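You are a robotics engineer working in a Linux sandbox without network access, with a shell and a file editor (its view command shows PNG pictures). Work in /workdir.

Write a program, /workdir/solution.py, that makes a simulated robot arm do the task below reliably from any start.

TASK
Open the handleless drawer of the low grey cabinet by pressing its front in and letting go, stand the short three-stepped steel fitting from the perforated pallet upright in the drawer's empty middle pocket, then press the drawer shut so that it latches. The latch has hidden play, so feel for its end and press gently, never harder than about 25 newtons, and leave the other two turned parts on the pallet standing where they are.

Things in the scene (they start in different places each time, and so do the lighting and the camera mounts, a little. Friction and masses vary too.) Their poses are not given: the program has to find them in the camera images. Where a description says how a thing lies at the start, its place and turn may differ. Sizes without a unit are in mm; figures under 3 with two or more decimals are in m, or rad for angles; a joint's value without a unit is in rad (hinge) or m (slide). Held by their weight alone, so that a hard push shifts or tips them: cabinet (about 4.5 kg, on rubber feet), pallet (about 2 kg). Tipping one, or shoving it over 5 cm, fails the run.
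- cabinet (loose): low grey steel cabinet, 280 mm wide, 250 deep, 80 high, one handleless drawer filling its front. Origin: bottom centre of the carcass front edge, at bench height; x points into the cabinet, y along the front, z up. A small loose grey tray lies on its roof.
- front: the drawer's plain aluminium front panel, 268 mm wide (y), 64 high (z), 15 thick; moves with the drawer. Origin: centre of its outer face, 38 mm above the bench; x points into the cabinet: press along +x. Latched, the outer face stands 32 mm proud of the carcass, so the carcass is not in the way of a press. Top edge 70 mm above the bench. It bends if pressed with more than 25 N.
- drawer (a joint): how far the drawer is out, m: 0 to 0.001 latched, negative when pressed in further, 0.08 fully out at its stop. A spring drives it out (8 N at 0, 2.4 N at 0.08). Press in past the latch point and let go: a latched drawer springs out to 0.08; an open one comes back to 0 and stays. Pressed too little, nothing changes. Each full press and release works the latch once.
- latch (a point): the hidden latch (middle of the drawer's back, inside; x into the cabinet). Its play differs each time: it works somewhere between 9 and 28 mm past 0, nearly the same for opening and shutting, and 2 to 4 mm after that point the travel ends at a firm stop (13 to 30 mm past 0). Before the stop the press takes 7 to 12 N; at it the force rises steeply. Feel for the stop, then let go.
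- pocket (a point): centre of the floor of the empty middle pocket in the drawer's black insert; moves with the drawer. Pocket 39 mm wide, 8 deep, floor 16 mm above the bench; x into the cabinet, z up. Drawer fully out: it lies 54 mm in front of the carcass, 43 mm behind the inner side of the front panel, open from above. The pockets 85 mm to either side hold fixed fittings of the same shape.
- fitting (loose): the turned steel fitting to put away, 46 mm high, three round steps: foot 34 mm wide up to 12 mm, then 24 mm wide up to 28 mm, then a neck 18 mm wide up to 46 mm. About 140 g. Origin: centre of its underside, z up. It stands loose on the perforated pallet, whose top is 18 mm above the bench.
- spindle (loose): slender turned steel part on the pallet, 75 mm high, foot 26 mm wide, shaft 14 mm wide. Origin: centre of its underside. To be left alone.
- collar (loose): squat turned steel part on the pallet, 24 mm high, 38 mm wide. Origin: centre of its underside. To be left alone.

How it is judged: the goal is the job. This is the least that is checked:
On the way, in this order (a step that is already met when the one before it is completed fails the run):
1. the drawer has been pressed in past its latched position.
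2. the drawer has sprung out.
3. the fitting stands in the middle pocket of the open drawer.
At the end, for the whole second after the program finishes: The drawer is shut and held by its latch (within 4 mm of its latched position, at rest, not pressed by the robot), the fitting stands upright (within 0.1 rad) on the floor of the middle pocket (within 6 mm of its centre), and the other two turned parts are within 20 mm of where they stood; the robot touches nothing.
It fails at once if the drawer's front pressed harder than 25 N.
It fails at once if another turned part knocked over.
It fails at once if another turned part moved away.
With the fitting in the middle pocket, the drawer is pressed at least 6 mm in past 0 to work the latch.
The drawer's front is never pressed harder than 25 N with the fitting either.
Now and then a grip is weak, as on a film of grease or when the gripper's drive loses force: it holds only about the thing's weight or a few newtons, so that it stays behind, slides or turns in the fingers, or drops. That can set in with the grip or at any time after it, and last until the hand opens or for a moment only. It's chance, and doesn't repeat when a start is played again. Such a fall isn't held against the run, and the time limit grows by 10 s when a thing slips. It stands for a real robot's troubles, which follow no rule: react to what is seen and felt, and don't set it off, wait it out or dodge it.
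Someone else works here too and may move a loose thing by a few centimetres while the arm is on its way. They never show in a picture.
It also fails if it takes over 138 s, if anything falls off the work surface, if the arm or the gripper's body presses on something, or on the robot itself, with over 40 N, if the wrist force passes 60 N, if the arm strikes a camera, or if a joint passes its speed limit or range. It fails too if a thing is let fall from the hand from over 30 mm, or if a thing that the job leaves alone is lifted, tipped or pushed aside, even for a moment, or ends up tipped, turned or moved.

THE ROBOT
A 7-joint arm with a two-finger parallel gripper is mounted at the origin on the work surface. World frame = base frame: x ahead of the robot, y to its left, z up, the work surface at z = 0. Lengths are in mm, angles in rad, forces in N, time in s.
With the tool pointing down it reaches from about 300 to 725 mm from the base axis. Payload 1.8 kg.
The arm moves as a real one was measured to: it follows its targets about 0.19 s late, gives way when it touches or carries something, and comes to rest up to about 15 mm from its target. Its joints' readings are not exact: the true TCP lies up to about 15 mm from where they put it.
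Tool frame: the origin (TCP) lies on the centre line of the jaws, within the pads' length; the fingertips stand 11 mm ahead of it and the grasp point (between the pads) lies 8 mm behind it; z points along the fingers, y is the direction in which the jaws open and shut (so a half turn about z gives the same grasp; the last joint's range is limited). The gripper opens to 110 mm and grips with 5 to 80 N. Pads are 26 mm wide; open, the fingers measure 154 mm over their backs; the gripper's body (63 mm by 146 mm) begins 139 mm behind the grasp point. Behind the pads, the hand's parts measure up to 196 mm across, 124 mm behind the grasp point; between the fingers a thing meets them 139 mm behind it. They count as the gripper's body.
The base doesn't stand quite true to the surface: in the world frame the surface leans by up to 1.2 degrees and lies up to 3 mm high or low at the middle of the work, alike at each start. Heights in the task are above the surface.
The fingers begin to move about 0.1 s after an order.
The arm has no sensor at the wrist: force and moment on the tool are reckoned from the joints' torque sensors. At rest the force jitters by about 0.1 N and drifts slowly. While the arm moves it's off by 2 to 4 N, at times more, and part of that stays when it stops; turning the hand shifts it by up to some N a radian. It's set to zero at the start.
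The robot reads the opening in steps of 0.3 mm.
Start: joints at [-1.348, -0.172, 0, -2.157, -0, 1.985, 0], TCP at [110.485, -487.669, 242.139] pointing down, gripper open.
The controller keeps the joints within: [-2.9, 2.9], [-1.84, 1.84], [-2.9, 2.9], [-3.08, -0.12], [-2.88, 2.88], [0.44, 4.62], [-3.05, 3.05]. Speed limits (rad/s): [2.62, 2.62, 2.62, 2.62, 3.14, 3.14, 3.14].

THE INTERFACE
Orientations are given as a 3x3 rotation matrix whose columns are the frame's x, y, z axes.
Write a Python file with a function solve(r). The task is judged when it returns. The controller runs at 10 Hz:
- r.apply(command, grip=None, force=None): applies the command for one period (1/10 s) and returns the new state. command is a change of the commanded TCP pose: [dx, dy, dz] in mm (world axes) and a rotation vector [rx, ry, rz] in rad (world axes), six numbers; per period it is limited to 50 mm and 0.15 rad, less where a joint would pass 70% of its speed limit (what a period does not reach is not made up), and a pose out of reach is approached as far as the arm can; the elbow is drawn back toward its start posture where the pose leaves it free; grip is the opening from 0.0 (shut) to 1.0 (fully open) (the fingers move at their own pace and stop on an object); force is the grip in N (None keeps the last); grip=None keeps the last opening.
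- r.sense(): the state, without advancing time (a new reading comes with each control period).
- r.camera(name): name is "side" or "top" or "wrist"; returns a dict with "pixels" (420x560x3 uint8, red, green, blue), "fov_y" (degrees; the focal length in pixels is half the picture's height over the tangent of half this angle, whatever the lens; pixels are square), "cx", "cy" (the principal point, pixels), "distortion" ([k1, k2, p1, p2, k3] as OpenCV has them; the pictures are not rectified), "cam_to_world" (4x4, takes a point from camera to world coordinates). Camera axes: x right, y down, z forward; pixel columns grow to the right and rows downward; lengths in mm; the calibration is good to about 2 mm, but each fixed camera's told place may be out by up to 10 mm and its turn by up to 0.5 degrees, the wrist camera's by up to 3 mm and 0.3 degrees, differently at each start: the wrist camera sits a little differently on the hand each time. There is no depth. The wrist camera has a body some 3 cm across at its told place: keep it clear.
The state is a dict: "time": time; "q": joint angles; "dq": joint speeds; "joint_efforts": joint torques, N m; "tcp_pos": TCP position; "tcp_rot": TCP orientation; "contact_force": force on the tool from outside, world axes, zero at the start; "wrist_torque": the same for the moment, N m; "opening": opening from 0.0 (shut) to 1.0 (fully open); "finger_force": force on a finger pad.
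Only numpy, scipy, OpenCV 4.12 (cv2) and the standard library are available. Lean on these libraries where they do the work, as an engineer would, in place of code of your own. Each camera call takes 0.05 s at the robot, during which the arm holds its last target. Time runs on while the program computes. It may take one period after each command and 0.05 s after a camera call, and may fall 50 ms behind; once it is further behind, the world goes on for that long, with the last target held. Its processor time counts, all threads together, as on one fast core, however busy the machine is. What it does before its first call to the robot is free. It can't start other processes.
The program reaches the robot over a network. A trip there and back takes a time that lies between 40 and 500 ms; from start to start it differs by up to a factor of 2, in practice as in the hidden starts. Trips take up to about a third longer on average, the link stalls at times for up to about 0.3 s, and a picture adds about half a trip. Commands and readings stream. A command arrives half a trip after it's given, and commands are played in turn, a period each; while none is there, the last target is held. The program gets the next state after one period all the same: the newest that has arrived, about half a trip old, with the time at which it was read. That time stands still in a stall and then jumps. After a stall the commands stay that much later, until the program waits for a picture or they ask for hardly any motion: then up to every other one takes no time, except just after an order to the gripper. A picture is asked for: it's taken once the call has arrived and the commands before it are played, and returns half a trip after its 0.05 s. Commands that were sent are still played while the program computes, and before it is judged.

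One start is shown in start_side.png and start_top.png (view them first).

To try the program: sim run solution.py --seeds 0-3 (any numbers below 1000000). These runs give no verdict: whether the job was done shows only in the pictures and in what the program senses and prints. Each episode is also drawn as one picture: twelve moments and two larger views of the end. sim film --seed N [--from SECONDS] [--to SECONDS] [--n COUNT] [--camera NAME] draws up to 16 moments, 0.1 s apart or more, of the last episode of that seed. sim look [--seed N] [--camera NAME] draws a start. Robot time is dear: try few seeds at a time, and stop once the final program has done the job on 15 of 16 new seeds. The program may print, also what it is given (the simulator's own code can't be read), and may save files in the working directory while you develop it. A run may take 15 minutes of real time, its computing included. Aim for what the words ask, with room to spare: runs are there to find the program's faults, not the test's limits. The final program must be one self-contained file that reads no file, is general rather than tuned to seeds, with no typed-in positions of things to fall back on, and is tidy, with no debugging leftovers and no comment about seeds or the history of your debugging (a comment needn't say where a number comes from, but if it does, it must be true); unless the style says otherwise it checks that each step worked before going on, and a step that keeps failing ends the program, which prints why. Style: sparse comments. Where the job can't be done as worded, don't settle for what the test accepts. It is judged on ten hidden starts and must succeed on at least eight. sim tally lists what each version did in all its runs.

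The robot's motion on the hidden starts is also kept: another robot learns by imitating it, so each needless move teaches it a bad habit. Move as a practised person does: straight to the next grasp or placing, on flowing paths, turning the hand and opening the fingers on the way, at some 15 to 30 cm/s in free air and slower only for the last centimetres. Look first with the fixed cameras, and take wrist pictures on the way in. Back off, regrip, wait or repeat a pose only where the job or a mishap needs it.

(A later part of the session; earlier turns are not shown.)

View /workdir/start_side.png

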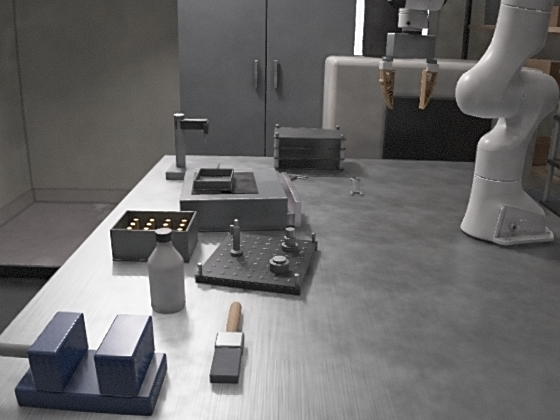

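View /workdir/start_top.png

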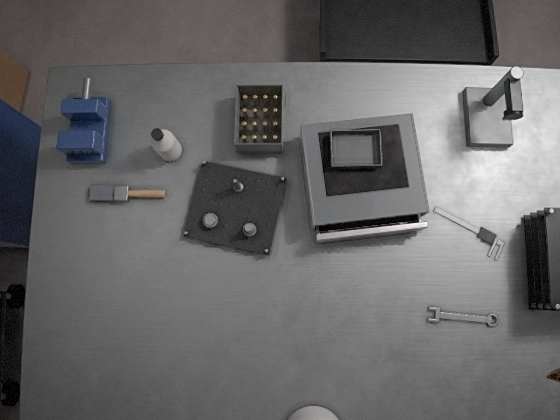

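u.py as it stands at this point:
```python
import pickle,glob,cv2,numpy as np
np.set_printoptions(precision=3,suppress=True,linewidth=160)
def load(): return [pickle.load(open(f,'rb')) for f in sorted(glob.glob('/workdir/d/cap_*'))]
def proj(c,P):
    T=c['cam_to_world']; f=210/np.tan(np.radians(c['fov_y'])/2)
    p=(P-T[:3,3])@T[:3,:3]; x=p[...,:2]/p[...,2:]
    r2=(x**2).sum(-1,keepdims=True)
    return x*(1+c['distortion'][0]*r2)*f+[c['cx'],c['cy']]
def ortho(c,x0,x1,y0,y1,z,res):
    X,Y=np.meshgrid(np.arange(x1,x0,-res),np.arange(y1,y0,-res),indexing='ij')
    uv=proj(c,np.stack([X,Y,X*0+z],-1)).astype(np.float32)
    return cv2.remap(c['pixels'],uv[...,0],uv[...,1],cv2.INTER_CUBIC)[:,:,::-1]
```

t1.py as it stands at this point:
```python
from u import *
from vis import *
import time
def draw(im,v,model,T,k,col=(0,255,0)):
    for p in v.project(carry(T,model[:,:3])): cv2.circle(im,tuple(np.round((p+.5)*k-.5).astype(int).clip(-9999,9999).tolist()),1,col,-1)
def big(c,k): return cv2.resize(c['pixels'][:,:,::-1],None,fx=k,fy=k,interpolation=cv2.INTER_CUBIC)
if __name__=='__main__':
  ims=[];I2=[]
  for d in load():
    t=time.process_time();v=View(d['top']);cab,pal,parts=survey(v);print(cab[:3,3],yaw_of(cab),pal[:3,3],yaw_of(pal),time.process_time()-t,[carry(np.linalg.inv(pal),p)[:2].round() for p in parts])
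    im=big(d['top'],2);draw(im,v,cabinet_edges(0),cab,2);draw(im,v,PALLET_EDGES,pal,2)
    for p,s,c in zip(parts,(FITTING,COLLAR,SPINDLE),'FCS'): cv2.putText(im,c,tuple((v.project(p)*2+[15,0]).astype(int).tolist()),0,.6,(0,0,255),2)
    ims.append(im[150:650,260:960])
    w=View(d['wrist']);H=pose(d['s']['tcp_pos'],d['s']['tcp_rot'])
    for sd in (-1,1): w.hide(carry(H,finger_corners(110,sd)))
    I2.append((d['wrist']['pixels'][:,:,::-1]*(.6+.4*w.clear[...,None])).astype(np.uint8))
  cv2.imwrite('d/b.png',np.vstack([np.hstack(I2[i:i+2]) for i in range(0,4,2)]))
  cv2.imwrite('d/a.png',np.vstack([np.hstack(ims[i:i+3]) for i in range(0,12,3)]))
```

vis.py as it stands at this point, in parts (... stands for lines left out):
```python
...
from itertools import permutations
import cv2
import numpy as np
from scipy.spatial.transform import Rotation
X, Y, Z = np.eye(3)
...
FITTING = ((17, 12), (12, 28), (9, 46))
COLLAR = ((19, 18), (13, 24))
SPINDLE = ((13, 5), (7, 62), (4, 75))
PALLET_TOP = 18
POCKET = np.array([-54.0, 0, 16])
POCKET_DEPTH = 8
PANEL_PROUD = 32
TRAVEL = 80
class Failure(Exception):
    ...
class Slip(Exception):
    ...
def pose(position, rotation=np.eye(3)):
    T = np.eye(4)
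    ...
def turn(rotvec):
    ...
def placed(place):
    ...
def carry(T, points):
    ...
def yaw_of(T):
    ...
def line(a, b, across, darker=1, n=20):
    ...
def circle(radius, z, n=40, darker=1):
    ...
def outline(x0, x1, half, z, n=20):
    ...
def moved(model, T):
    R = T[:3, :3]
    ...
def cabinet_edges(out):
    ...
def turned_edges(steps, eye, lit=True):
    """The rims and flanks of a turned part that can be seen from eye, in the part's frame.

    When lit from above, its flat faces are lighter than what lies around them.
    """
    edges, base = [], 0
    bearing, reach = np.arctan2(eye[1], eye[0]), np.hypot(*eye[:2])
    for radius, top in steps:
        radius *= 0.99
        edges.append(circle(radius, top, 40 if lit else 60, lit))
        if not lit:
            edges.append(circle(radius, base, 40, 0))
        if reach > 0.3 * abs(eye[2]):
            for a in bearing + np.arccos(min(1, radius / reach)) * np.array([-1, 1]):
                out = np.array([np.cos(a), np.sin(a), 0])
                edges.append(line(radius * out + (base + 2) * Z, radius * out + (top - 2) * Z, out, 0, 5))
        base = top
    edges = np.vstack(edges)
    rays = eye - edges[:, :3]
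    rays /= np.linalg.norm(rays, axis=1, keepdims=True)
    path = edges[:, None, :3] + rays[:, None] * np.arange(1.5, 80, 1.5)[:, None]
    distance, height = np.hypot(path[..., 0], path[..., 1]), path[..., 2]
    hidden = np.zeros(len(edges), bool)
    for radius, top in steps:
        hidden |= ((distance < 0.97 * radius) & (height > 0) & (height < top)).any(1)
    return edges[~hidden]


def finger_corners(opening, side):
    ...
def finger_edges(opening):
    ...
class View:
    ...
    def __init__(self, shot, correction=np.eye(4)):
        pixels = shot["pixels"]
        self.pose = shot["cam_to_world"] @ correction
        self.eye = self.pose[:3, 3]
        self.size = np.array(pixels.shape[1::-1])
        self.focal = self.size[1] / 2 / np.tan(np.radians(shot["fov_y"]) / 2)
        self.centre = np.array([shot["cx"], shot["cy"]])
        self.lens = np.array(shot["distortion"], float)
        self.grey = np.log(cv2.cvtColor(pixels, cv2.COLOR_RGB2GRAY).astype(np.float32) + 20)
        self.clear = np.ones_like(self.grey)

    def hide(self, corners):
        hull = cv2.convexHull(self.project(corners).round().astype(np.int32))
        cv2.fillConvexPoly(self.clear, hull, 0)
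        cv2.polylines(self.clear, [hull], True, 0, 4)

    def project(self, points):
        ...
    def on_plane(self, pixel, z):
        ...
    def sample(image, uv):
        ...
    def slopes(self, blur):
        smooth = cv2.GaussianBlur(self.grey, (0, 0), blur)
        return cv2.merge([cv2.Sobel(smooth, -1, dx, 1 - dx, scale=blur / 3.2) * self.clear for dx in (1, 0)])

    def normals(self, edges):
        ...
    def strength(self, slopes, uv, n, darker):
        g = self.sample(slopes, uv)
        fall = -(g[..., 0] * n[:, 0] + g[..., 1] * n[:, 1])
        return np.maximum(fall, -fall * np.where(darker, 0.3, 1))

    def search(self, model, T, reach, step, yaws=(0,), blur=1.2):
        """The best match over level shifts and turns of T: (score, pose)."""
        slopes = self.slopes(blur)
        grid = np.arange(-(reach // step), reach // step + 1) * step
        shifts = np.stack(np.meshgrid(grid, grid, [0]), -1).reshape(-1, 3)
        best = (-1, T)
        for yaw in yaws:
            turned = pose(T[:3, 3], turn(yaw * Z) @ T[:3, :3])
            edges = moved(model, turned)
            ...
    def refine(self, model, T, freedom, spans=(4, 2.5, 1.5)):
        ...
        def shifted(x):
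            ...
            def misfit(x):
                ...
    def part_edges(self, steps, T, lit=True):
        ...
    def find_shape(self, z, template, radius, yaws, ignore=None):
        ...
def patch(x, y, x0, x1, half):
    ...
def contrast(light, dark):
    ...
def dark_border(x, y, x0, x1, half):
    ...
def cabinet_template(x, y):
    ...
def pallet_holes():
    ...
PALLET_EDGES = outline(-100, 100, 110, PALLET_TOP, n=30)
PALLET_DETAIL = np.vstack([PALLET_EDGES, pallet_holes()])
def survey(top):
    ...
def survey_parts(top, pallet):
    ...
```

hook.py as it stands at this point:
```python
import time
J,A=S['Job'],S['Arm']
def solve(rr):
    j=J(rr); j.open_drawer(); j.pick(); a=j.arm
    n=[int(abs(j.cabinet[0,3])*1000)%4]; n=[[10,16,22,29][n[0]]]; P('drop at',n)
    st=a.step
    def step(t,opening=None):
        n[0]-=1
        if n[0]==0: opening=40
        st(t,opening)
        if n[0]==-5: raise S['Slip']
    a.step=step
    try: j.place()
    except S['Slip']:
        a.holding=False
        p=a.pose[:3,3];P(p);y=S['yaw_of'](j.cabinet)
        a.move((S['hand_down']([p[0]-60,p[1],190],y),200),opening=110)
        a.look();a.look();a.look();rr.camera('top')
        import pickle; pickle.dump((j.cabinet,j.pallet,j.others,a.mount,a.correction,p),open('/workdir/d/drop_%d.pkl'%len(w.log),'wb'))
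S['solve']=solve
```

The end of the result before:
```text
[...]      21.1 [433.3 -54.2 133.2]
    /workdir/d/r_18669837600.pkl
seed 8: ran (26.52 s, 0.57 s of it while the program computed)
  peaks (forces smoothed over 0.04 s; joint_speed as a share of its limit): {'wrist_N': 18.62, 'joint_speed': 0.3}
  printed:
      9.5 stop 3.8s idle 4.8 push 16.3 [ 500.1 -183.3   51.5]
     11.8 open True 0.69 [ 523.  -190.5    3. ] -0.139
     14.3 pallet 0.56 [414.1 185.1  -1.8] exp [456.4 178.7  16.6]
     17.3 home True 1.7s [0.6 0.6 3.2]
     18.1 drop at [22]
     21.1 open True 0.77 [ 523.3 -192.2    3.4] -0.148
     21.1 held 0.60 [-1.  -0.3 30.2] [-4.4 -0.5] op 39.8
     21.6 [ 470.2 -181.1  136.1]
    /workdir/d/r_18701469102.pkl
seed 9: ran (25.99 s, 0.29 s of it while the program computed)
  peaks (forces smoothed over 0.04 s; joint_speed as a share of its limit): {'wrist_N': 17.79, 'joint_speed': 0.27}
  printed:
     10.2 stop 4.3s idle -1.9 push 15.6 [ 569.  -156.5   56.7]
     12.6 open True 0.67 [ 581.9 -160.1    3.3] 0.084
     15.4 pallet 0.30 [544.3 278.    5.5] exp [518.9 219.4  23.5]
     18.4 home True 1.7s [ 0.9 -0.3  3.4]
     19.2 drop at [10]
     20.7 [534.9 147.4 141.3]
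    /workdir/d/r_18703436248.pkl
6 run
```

```bash
cd /workdir; python - <<'E'
from u import *
from t1 import *
fs='18665841234 18665946037 18674098150 18669837600 18701469102 18703436248'.split()
ims=[]
for f in fs:
    log,pics,fits=pickle.load(open('d/r_%s.pkl'%f,'rb'))
    F=[x for x in fits if x[0]==4][1];im=big(pics[4][1],1);draw(im,View(pics[4][1]),F[1][:120],F[2],1)
    ims.append(np.hstack([big(pics[-4][1],1),big(pics[-2][1],1),im]))
    print(f,len(log))
cv2.imwrite('d/a.png',np.vstack(ims[:3]));cv2.imwrite('d/b.png',np.vstack(ims[3:]))
E
ls d/drop*
```

View /workdir/d/a.png

View /workdir/d/b.png

```text
18665841234 169
18665946037 161
18674098150 199
18669837600 176
18701469102 170
18703436248 174
d/drop_161.pkl
d/drop_169.pkl
d/drop_170.pkl
d/drop_174.pkl
d/drop_176.pkl
d/drop_199.pkl
```

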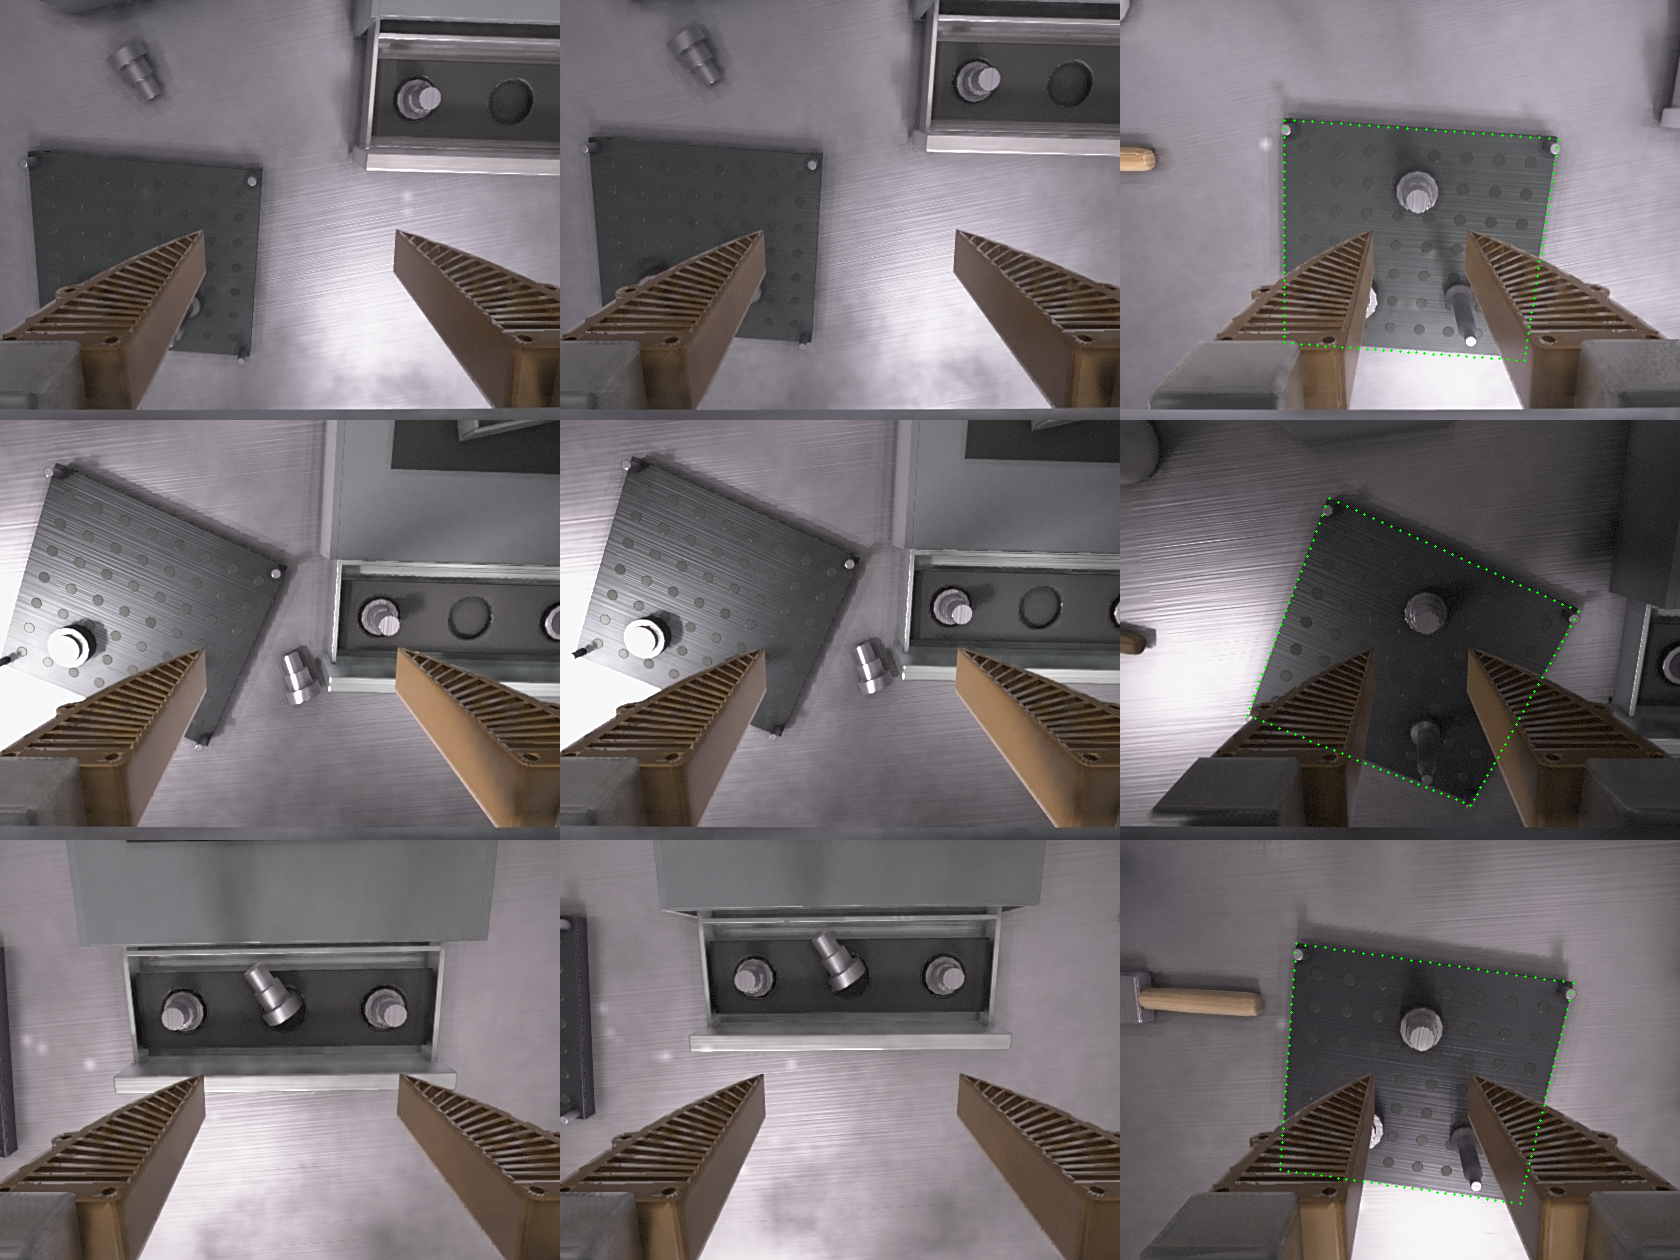

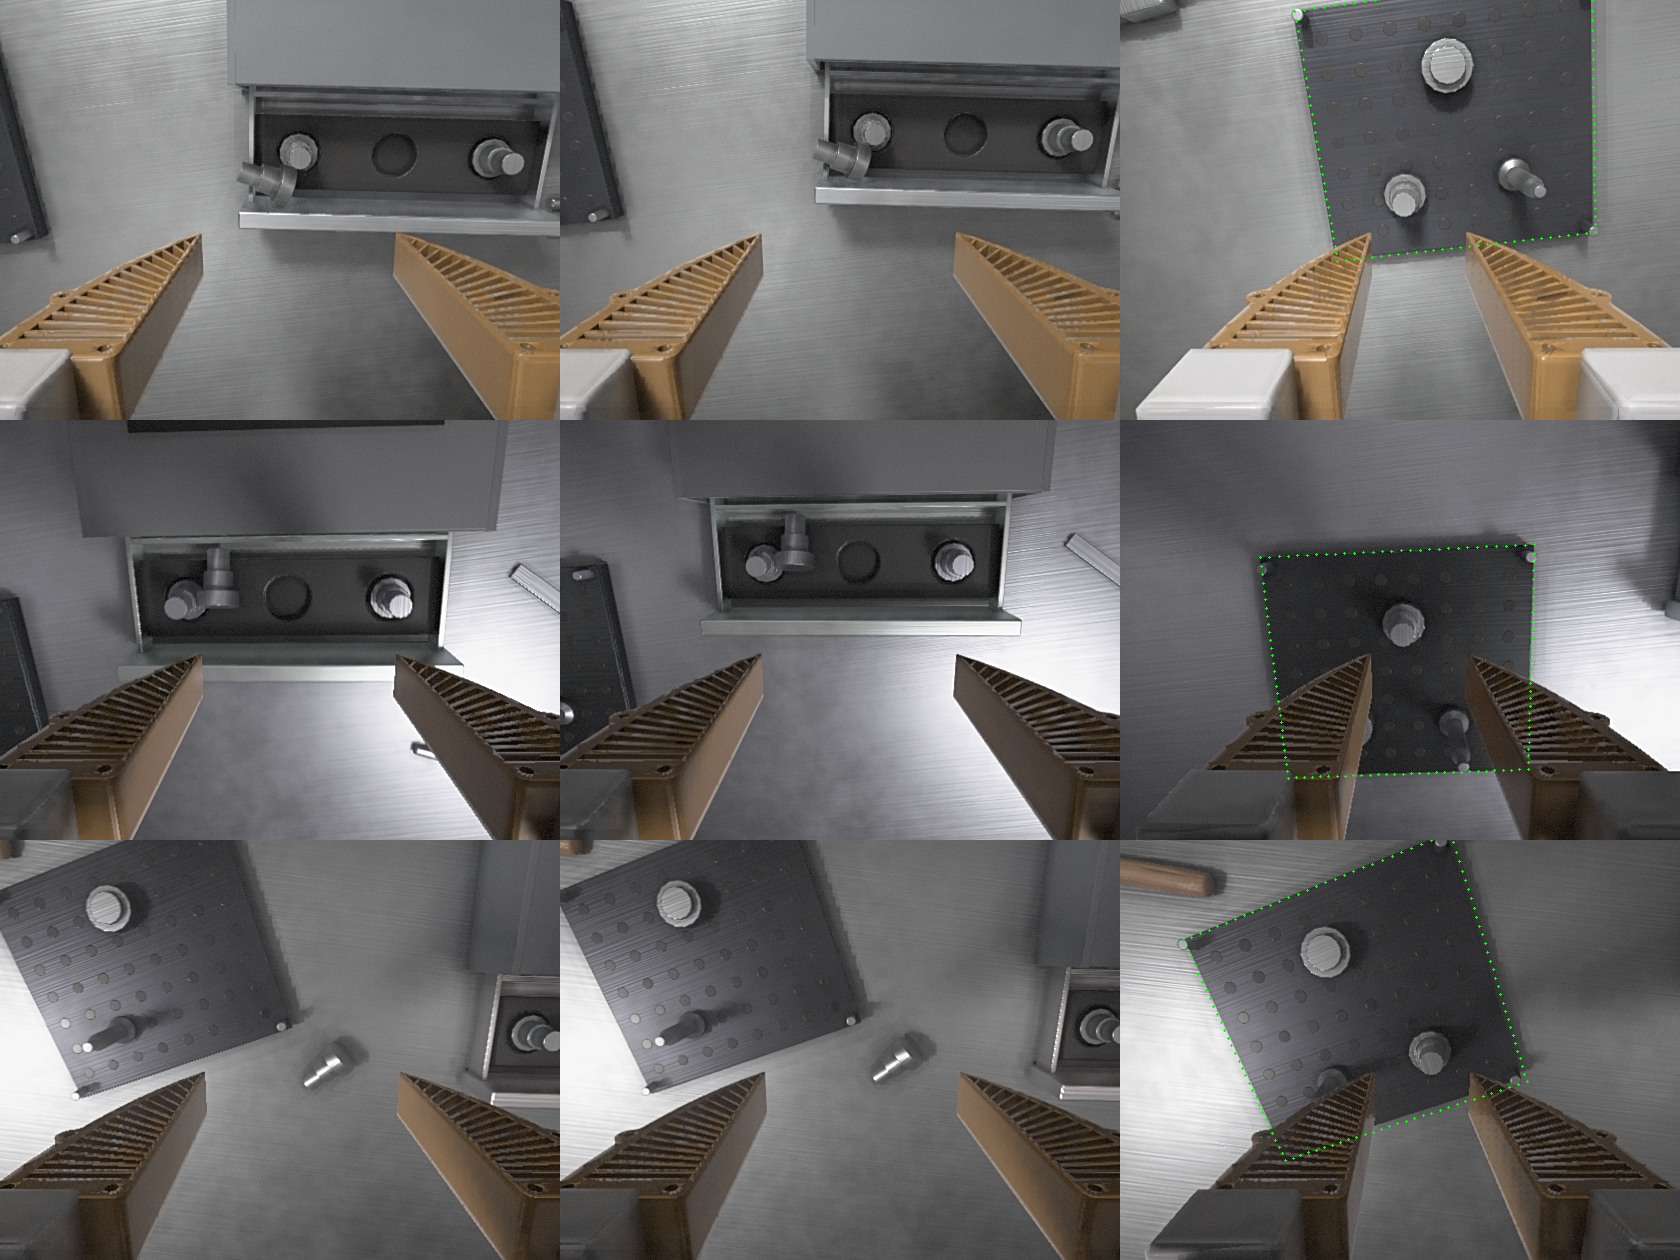

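```bash
cd /workdir; python - <<'E'
s=open('vis.py').read()
s=s.replace('''        smooth = cv2.GaussianBlur(self.grey, (0, 0), blur)
        return cv2.merge([cv2.Sobel(smooth, -1, dx, 1 - dx, scale=blur / 3.2) * self.clear for dx in (1, 0)])
''','''        if blur not in self.gradients:
            smooth = cv2.GaussianBlur(self.grey, (0, 0), blur)
            self.gradients[blur] = cv2.merge([cv2.Sobel(smooth, -1, dx, 1 - dx, scale=blur / 3.2) * self.clear
                                              for dx in (1, 0)])
        return self.gradients[blur]
''').replace('''np.ones_like(self.grey)
''','''np.ones_like(self.grey)
        self.gradients = {}
''').replace('''True, 0, 4)
''','''True, 0, 4)
        self.gradients = {}
''')
s=s.replace('''        return np.maximum(fall, -fall * np.where(darker, 0.3, 1))
''','''        return np.maximum(fall, -fall * np.where(darker, 0.3, 1))

    def agreement(self, model, T, shifts, blur):
        """How well the picture's edges run along the model's at each shift, however faint they are."""
        edges = moved(model, T)
        n = self.normals(edges)[1].astype(np.float32)
        g = self.sample(self.slopes(blur), self.project(edges[:, :3] + shifts[:, None]))
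        across = (g[..., 0] * n[:, 0] + g[..., 1] * n[:, 1]) ** 2
        total = g[..., 0] ** 2 + g[..., 1] ** 2
        return ((2 * across - total) / (total + 0.06 ** 2)).mean(1)
''')
open('vis.py','w').write(s)
E
cat > t2.py <<'E'
from u import *
from t1 import *
import time
fs='18665841234 18665946037 18674098150 18669837600 18701469102 18703436248'.split()
MID=pose(20*Z)
def tilted(c,h,t): return pose(c,turn(h*Z)@turn(t*Y))@pose(-20*Z)
def grid(r,s):
    g=np.arange(-(r//s),r//s+1)*s; return np.stack(np.meshgrid(g,g,[0]),-1).reshape(-1,3)
ims=[]
for f in fs:
    log,pics,fits=pickle.load(open('d/r_%s.pkl'%f,'rb'));cab,pal,oth,mount,corr,p=pickle.load(open('d/drop_%d.pkl'%len(log),'rb'))
    c=pics[-2][1];v=View(c,corr);H=v.pose@np.linalg.inv(mount)
    for sd in(-1,1): v.hide(carry(H,finger_corners(110,sd)))
    for sd in(-1,1): v.hide(carry(cab@pose(POCKET+85*sd*Y),np.vstack([circle(13,12,12),circle(7,46,12)])[:,:3]))
    t=time.process_time();C=[]
    c0=v.on_plane((280,150),30);S=grid(190,2.5);S=S[abs(S[:,0])<150]
    for h in np.arange(0,6.28,np.pi/10):
        T=tilted(c0,h,1.6);M=v.part_edges(FITTING,T,False);M=M[::len(M)//45]
        sc=v.agreement(M,T,S,1.6)
        for k in range(3):
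            i=sc.argmax();C.append((sc[i],c0+S[i],h));sc[np.linalg.norm(S-S[i],axis=1)<25]=-1
    C.sort(key=lambda a:-a[0]);t1=time.process_time()-t;R=[]
    for s0,c1,h in C[:16]:
        B=[]
        for tl in (1.1,1.45,1.8):
          for z in (14,35,55):
            T=tilted(v.on_plane(v.project(c1),z),h,tl);M=v.part_edges(FITTING,T,False);G=grid(4,1);sc=v.agreement(M,T,G,1.2);B.append((sc.max(),pose(G[sc.argmax()])@T))
        T=max(B,key=lambda a:a[0])[1]
        for sp in((3,2),(2,1.5)):
            q,Tm=v.refine(moved(v.part_edges(FITTING,T,False),np.linalg.inv(MID)),T@MID,(5,5,5,.15,.15,0),sp);T=Tm@np.linalg.inv(MID)
        R.append((v.agreement(v.part_edges(FITTING,T,False),T,np.zeros((1,3)),.8)[0],q,s0,T))
    R.sort(key=lambda a:-a[0]);print(f,t1,time.process_time()-t)
    for a in R[:6]: print('  %.2f %.2f %.2f'%a[:3],(a[3]@MID)[:3,3],a[3][:3,2])
    im=big(c,1.1);draw(im,v,v.part_edges(FITTING,R[0][3],False)[::2],R[0][3],1.1);ims.append(im)
cv2.imwrite('d/a.png',np.vstack([np.hstack(ims[:3]),np.hstack(ims[3:])]))
log,pics,fits=pickle.load(open('d/r_18511427683.pkl','rb'));ims=[]
for i in (3,7):
  T=[x for x in fits if x[0]==i][1][2];v=View(pics[i][1]);row=[]
  for z in (50,64):
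    gx,gy=np.meshgrid(np.arange(10,-125,-.4),np.arange(145,-145,-.4),indexing='ij')
    im=v.sample(pics[i][1]['pixels'][:,:,::-1].copy(),v.project(carry(T,np.stack([gx,gy,gx*0+z],-1))))
    for x in (0,-10,-20,-97,-112): cv2.line(im,(300,int((10-x)/.4)),(330,int((10-x)/.4)),(0,0,255))
    for y in (120,130,-120,-130): cv2.line(im,(int((145-y)/.4),150),(int((145-y)/.4),180),(0,0,255))
    row.append(im)
  ims.append(np.hstack(row))
cv2.imwrite('d/b.png',np.vstack(ims))
E
python t2.py
```

View /workdir/d/a.png

View /workdir/d/b.png

```text
18665841234 2.840402854 3.598714606
  0.53 0.57 0.41 [519.815 -83.839   6.863] [-0.97   0.237  0.046]
  0.50 0.54 0.41 [ 500.629 -167.018    7.237] [-0.971  0.236  0.041]
  0.44 0.64 0.45 [524.283 -64.053   3.111] [ 0.973 -0.222 -0.059]
  0.42 0.47 0.47 [ 516.354 -165.197   13.76 ] [ 0.972 -0.229  0.041]
  0.41 0.59 0.41 [ 507.038 -140.531    7.378] [-0.973  0.23   0.027]
  0.40 0.39 0.42 [526.151  58.842  35.049] [0.267 0.963 0.035]
18665946037 2.675484889 3.4673266739999997
  0.57 0.75 0.45 [455.718 -79.911  47.737] [ 0.96  -0.116 -0.254]
  0.44 0.48 0.35 [ 522.102 -117.99    34.174] [-0.992  0.036  0.124]
  0.42 0.50 0.44 [ 531.847 -149.658   55.934] [ 0.982 -0.19   0.002]
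  0.42 0.52 0.46 [ 518.77  -114.054   21.177] [ 0.993 -0.11   0.046]
  0.39 0.31 0.41 [ 539.462 -100.271   34.615] [ 0.949 -0.314  0.006]
  0.37 0.51 0.40 [ 518.234 -114.12    15.536] [ 0.954 -0.299 -0.021]
18674098150 2.475555324 3.2654834400000006
  0.58 0.62 0.34 [ 546.523 -200.672    3.997] [-0.994  0.089 -0.065]
  0.44 0.55 0.44 [ 446.398 -191.762   34.254] [ 0.97  -0.125 -0.21 ]
  0.41 0.55 0.47 [476.469 -80.023  63.733] [ 0.968 -0.103 -0.228]
  0.37 0.48 0.39 [522.635 -75.134  54.067] [ 0.099 -0.992  0.078]
  0.31 0.45 0.45 [451.057 -68.359   6.802] [ 0.957 -0.088 -0.276]
  0.29 0.47 0.39 [537.008 -75.703  38.938] [ 0.636 -0.772  0.021]
18669837600 2.6870019700000007 3.4498575880000004
  0.49 0.65 0.50 [376.769 -86.79   20.112] [ 0.962 -0.172 -0.213]
  0.45 0.50 0.47 [ 376.644 -216.857   61.032] [ 0.96  -0.181 -0.215]
  0.44 0.47 0.47 [398.468 -88.831  61.385] [ 0.953 -0.168 -0.251]
  0.42 0.61 0.43 [ 471.134 -219.844   14.983] [ 0.983 -0.163  0.082]
  0.42 0.50 0.48 [ 391.428 -133.268   62.5  ] [ 0.95  -0.194 -0.243]
  0.40 0.53 0.32 [459.808 -42.631  52.954] [0.151 0.988 0.017]
18701469102 2.515989380999999 3.294620817
  0.51 0.59 0.49 [ 417.278 -262.395   55.703] [ 0.968 -0.145 -0.206]
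  0.50 0.60 0.47 [ 443.836 -118.554   19.282] [ 0.968 -0.15  -0.199]
  0.44 0.50 0.40 [ 420.796 -218.561   15.319] [-0.978  0.148  0.149]
  0.40 0.52 0.35 [ 417.756 -103.325   18.977] [-0.975  0.15   0.165]
  0.38 0.45 0.49 [ 420.151 -224.711   49.838] [ 0.939 -0.203 -0.277]
  0.36 0.42 0.52 [ 418.115 -236.766   49.809] [ 0.947 -0.101 -0.306]
18703436248 2.698036350999999 3.438072419000001
  0.44 0.55 0.37 [428.11  289.192  59.561] [ 0.838  0.523 -0.156]
  0.41 0.46 0.34 [519.126 -39.08   19.759] [ 0.053 -0.862  0.504]
  0.40 0.36 0.31 [508.835 -21.255  52.126] [-0.057  0.877 -0.478]
  0.39 0.46 0.34 [423.562 282.455  14.086] [ 0.845  0.508 -0.165]
  0.29 0.44 0.36 [412.952 305.811  15.823] [ 0.904  0.36  -0.233]
  0.25 0.27 0.30 [550.81  137.485  13.204] [ 0.428 -0.901  0.071]
```

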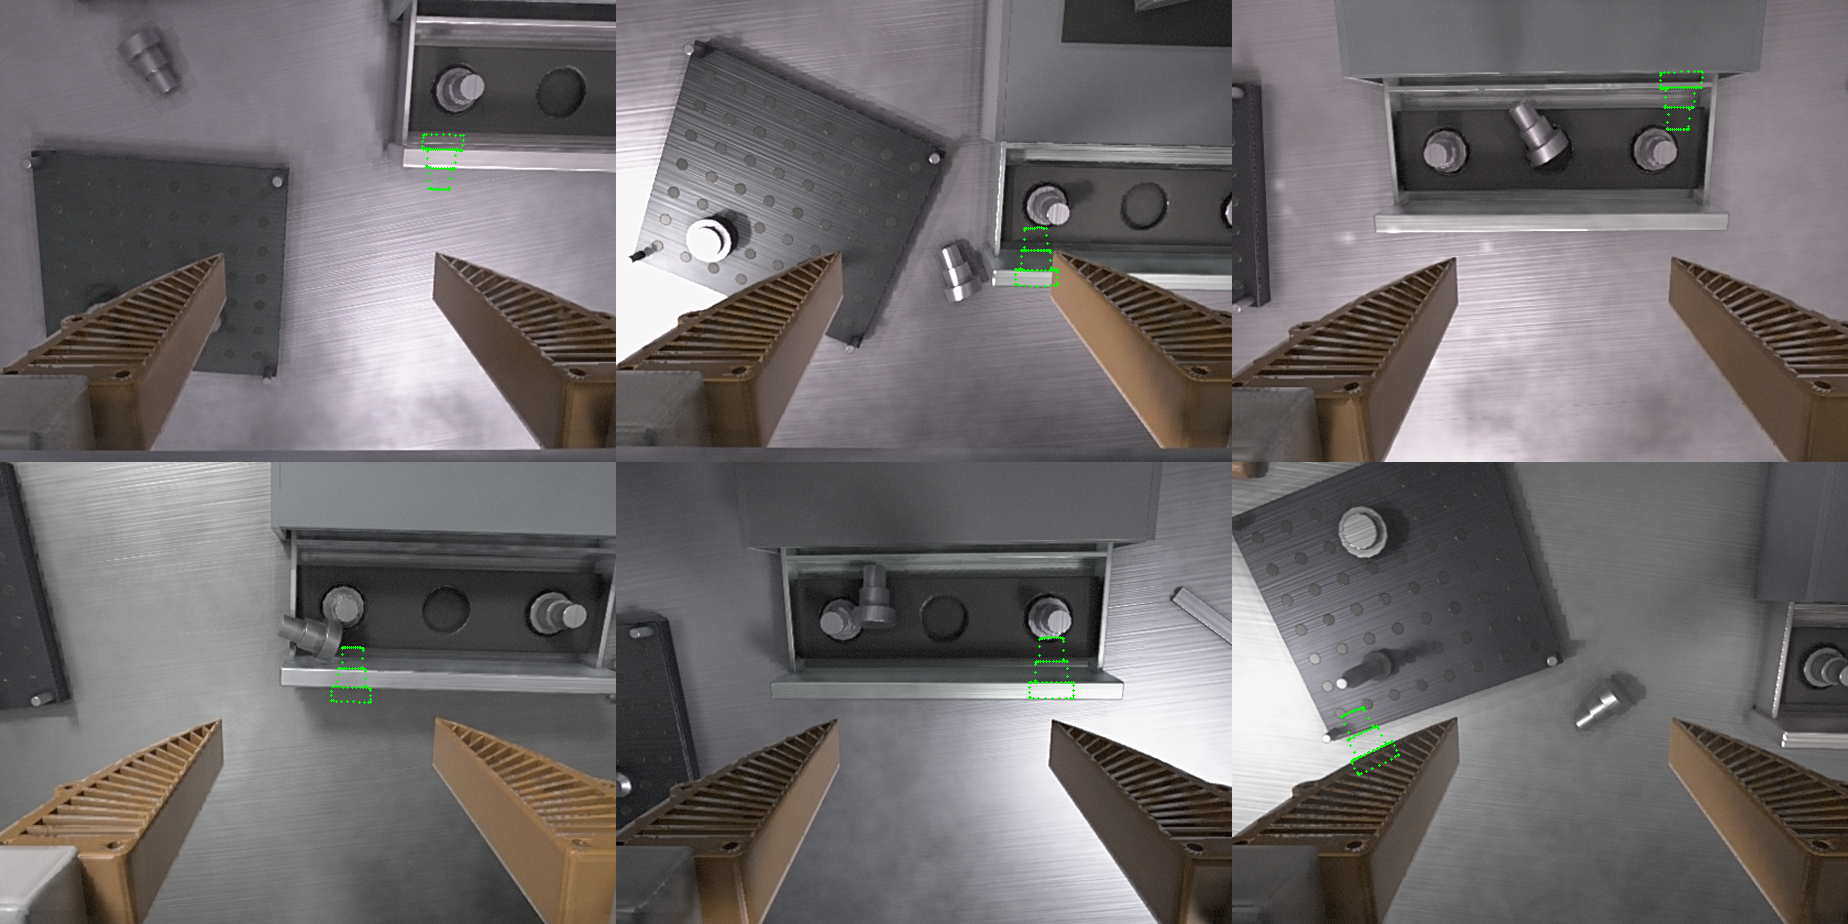

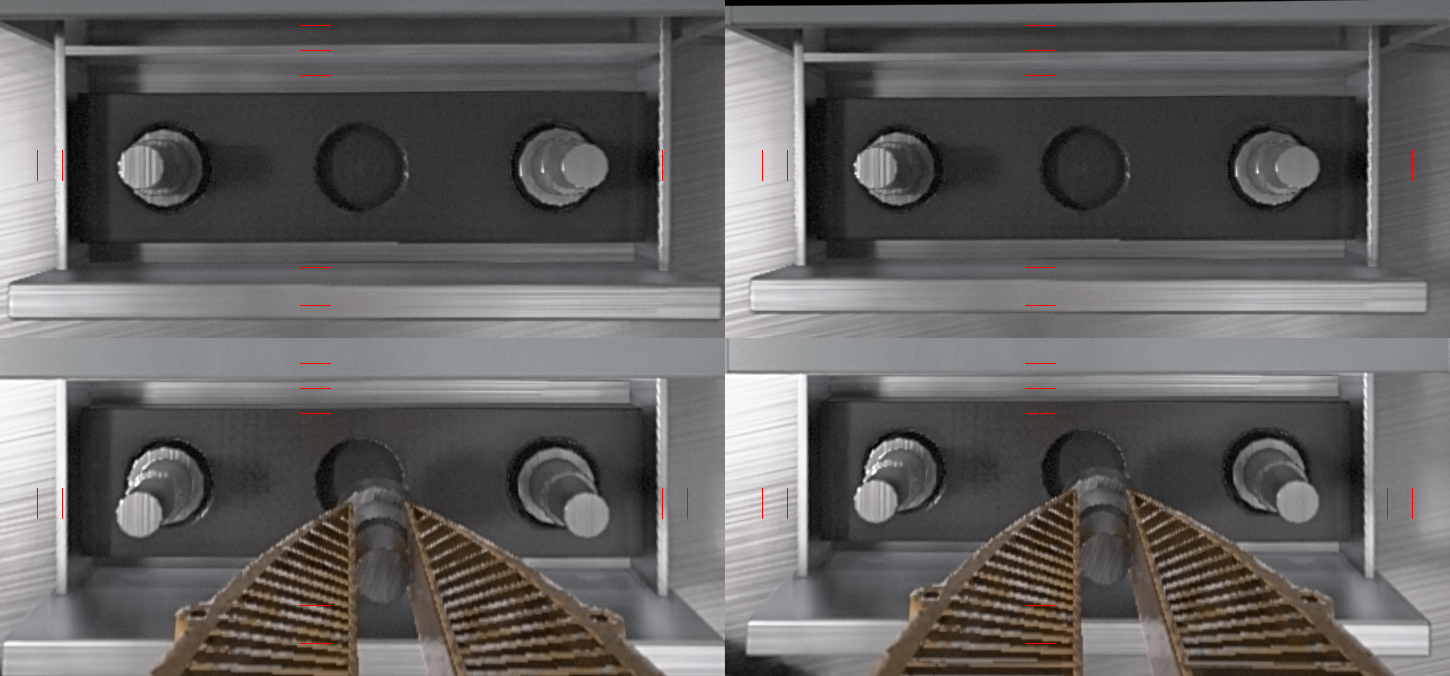

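```bash
cd /workdir; python - <<'E'
s=open('vis.py').read()
s=s.replace('''        return ((2 * across - total) / (total + 0.06 ** 2)).mean(1)
''','''        votes = (2 * across - total) / (total + 0.06 ** 2)
        direction = np.arctan2(n[:, 1], n[:, 0]) - np.arctan2(*(self.project(carry(T, Z)) - self.project(T[:3, 3]))[::-1])
        flank = abs(np.sin(direction)) > 0.75
        groups = [~flank, flank & (np.sin(direction) > 0), flank & (np.sin(direction) < 0)]
        scores = np.array([votes[:, group].mean(1) for group in groups if group.any()])
        return (scores.min(0) + scores.mean(0)) / 2
''')
s=s.replace("out, 0, 5))","out, 0, 5 if lit else 10))")
open('vis.py','w').write(s)
s=open('t2.py').read()
s=s[:s.index("log,pics,fits=pickle.load(open('d/r_18511")].replace("len(M)//45","len(M)//50").replace("R[:6]","R[:4]")
open('t2.py','w').write(s)
E
python t2.py
```

View /workdir/d/a.png

```text
18665841234 2.791838253 3.6150465290000002
  0.35 0.53 0.19 [649.561 134.78   13.925] [-0.915 -0.288 -0.281]
  0.27 0.34 0.17 [644.161 128.186  29.099] [-0.965 -0.082 -0.249]
  0.20 0.32 0.21 [645.403 140.413  12.835] [-0.809 -0.529 -0.258]
  0.17 0.42 0.16 [566.703 -88.707  36.096] [ 0.301 -0.932 -0.202]
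18665946037 2.773779278 3.574797200000001
  0.33 0.34 0.21 [ 493.79  -164.907   58.354] [0.895 0.081 0.439]
  0.22 0.37 0.21 [ 493.311 -179.954   33.972] [ 0.816 -0.541 -0.203]
  0.21 0.43 0.23 [471.8   -15.652  58.692] [ 0.914  0.317 -0.254]
  0.17 0.37 0.22 [ 495.575 -179.355   32.635] [ 0.947 -0.311 -0.077]
18674098150 2.5643768379999994 3.366560916000001
  0.32 0.46 0.27 [519.731 -83.873  13.133] [0.822 0.339 0.457]
  0.30 0.46 0.27 [513.914 -90.075  38.135] [ 0.794  0.466 -0.391]
  0.23 0.44 0.26 [534.912 -91.136  58.754] [-0.932 -0.058  0.357]
  0.21 0.43 0.19 [ 525.231 -199.322   13.246] [0.245 0.821 0.516]
18669837600 2.669258295999999 3.506088846999999
  0.26 0.48 0.19 [ 430.329 -165.333   49.977] [ 0.758 -0.591 -0.278]
  0.23 0.54 0.26 [420.723 -58.301  33.991] [0.376 0.919 0.116]
  0.23 0.46 0.28 [458.237 -63.38   36.448] [-0.92   0.338 -0.199]
  0.22 0.41 0.23 [453.507 -58.455  39.139] [-0.837  0.506 -0.207]
18701469102 2.4772067589999995 3.330799906000001
  0.29 0.52 0.26 [ 475.784 -132.251   10.223] [ 0.879 -0.264 -0.397]
  0.25 0.60 0.23 [ 459.259 -278.383   24.834] [ 0.361 -0.915 -0.18 ]
  0.21 0.48 0.22 [ 461.104 -276.122   30.509] [ 0.592 -0.779 -0.205]
  0.21 0.44 0.24 [ 498.819 -139.999   10.535] [-0.775  0.532 -0.342]
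18703436248 2.776293035000002 3.635551843000002
  0.28 0.47 0.18 [586.076 294.342  55.95 ] [-0.075 -0.898  0.434]
  0.27 0.43 0.18 [595.314 317.151  14.272] [ 0.772  0.571 -0.279]
  0.27 0.35 0.18 [592.255 303.78   57.901] [ 0.548  0.802 -0.238]
  0.27 0.44 0.20 [584.525 313.465  14.161] [-0.748 -0.248  0.616]
```

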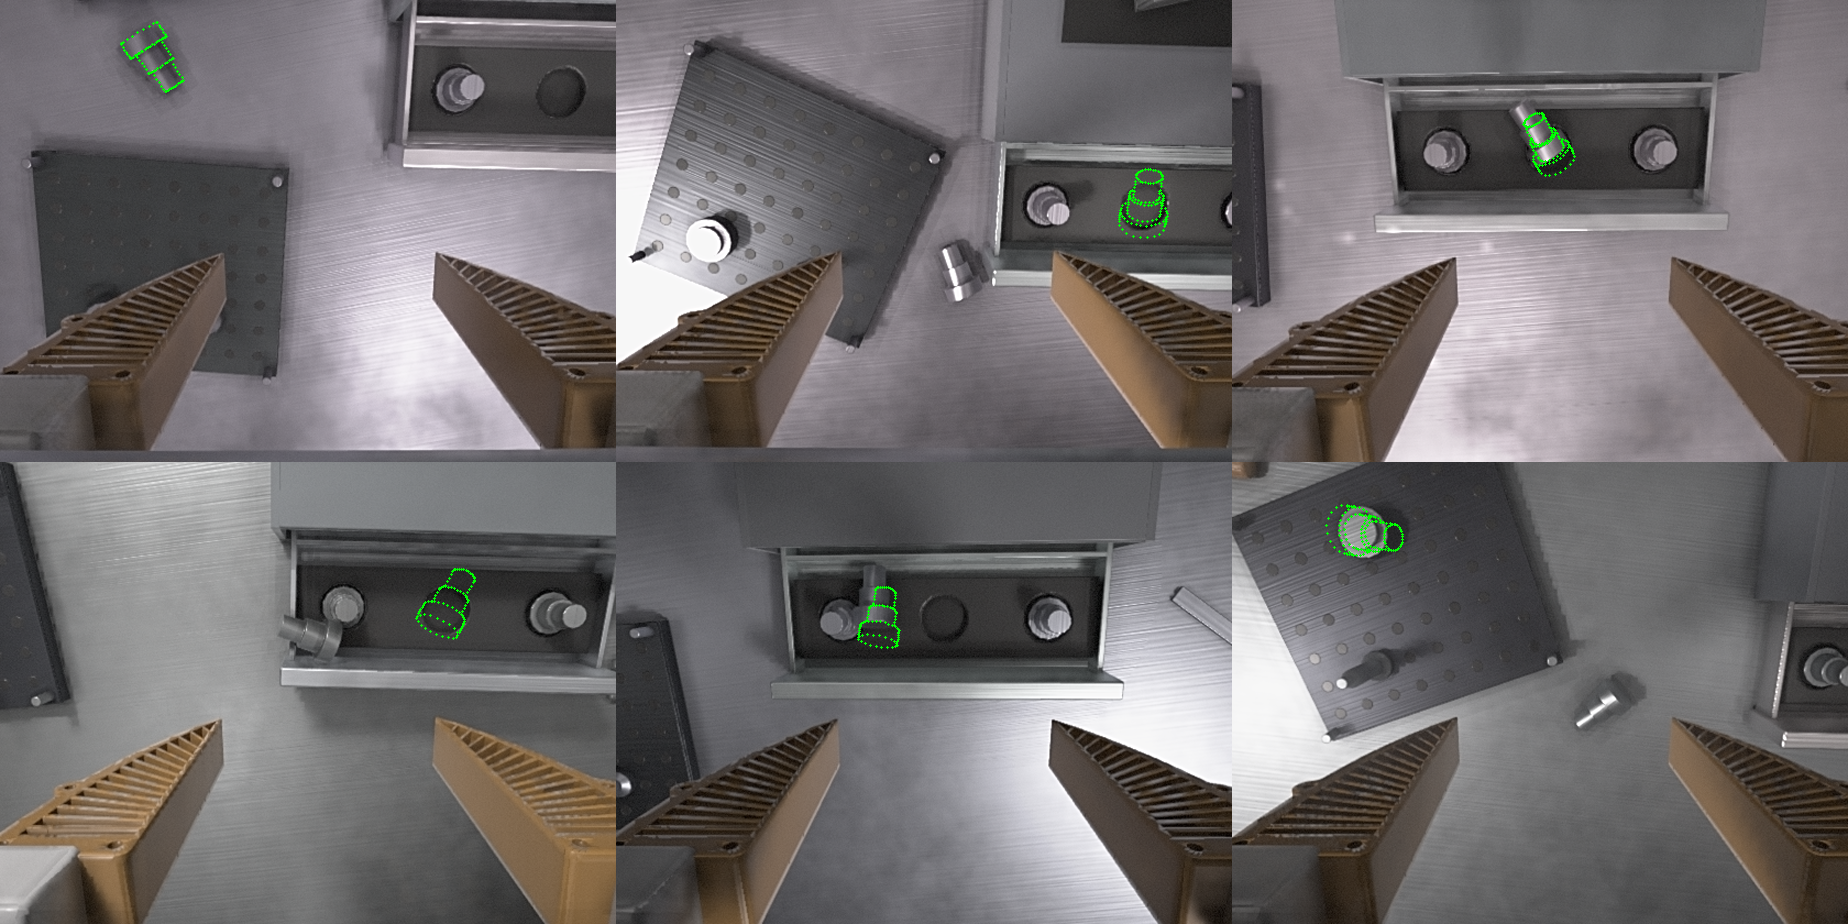

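```bash
cd /workdir; cat > t3.py <<'E'
from u import *
from t1 import *
import time
fs='18665841234 18665946037 18674098150 18669837600 18701469102 18703436248'.split()
uv=[(136,54),(312,248),(280,122),(282,160),(235,122),(338,221)]
MID=pose(20*Z)
def tilted(c,h,t): return pose(c,turn(h*Z)@turn(t*Y))@pose(-20*Z)
def grid(r,s):
    g=np.arange(-(r//s),r//s+1)*s; return np.stack(np.meshgrid(g,g,[0]),-1).reshape(-1,3)
ims=[]
for f,px in zip(fs,uv):
    log,pics,fits=pickle.load(open('d/r_%s.pkl'%f,'rb'));cab,pal,oth,mount,corr,p=pickle.load(open('d/drop_%d.pkl'%len(log),'rb'))
    c=pics[-2][1];v=View(c,corr);R=[];t=time.process_time()
    for h in np.arange(0,6.28,np.pi/24):
        for tl in (1.0,1.27,1.54,1.8):
          for z in (14,32,50):
            T=tilted(v.on_plane(px,z),h,tl);M=v.part_edges(FITTING,T,False);G=grid(7,1);sc=v.agreement(M,T,G,.8);R.append((sc.max(),h,tl,z,pose(G[sc.argmax()])@T))
    R.sort(key=lambda a:-a[0]);print(f,time.process_time()-t,[np.round(a[:4],2) for a in R[:5]])
    T=R[0][4]
    for sp in((2,1.5),(1.5,)):
        q,Tm=v.refine(moved(v.part_edges(FITTING,T,False),np.linalg.inv(MID)),T@MID,(5,5,5,.15,.15,0),sp);T=Tm@np.linalg.inv(MID)
    print('   ',q,[v.agreement(v.part_edges(FITTING,T,False),T,np.zeros((1,3)),b)[0] for b in (.6,.8,1.2,1.6)],Tm[:3,3],T[:3,2])
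    im=big(c,6);draw(im,v,v.part_edges(FITTING,T,False),T,6);ims.append(im[px[1]*6-270:px[1]*6+270,px[0]*6-270:px[0]*6+270])
cv2.imwrite('d/a.png',np.vstack([np.hstack(ims[:3]),np.hstack(ims[3:])]))
E
python t3.py
```

View /workdir/d/a.png

```text
18665841234 6.277341377 [array([ 0.29,  3.53,  1.8 , 14.  ]), array([ 0.28,  3.53,  1.54, 14.  ]), array([ 0.27,  3.4 ,  1.8 , 14.  ]), array([ 0.25,  3.53,  1.54, 32.  ]), array([ 0.23,  3.53,  1.8 , 32.  ])]
    0.5342930284343081 [np.float32(0.3139688), np.float32(0.35937637), np.float32(0.37386906), np.float32(0.36057717)] [649.664 134.91   13.446] [-0.914 -0.292 -0.281]
18665946037 5.040898842000001 [array([ 0.43,  0.26,  1.8 , 14.  ]), array([ 0.34,  0.39,  1.8 , 32.  ]), array([ 0.33,  0.26,  1.8 , 32.  ]), array([ 0.31,  0.39,  1.8 , 14.  ]), array([ 0.3 ,  0.26,  1.54, 14.  ])]
    0.7001358290239923 [np.float32(0.45156947), np.float32(0.4531451), np.float32(0.41229245), np.float32(0.3422626)] [441.094 -16.687  19.598] [ 0.928  0.272 -0.252]
18674098150 3.9663803160000004 [array([ 0.39,  0.52,  1.54, 32.  ]), array([ 0.36,  0.52,  1.54, 14.  ]), array([ 0.35,  0.39,  1.  , 32.  ]), array([ 0.33,  0.39,  1.  , 50.  ]), array([ 0.32,  0.52,  1.54, 50.  ])]
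    0.6306420897772215 [np.float32(0.4199379), np.float32(0.41290724), np.float32(0.37733904), np.float32(0.32016158)] [529.885 -77.46   35.389] [0.871 0.482 0.094]
18669837600 4.333743087000002 [array([ 0.32,  1.18,  1.54, 50.  ]), array([ 0.29,  1.05,  1.54, 50.  ]), array([ 0.26,  1.18,  1.54, 32.  ]), array([ 0.22,  1.05,  1.54, 32.  ]), array([ 0.22,  1.18,  1.8 , 32.  ])]
    0.5979578433797266 [np.float32(0.31420445), np.float32(0.30890706), np.float32(0.27450612), np.float32(0.22776553)] [420.911 -58.57   49.001] [ 0.407  0.913 -0.   ]
18701469102 4.256901993 [array([ 0.56,  6.15,  1.8 , 32.  ]), array([ 0.45,  6.15,  1.8 , 14.  ]), array([ 0.41,  6.15,  1.8 , 50.  ]), array([ 0.32,  6.02,  1.8 , 14.  ]), array([ 0.32,  6.02,  1.8 , 50.  ])]
    0.8046034670203791 [np.float32(0.52714145), np.float32(0.525063), np.float32(0.49161363), np.float32(0.42521843)] [ 492.651 -132.594   35.619] [ 0.955 -0.157 -0.251]
18703436248 4.437232506000001 [array([ 0.21,  2.62,  1.8 , 32.  ]), array([ 0.19,  2.62,  1.8 , 50.  ]), array([ 0.19,  2.62,  1.8 , 14.  ]), array([ 0.18,  2.49,  1.8 , 14.  ]), array([ 0.18,  2.36,  1.8 , 14.  ])]
    0.33915852413716824 [np.float32(0.17269216), np.float32(0.20430279), np.float32(0.24822477), np.float32(0.26007724)] [468.969 100.487  30.398] [-0.832  0.505 -0.231]
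```

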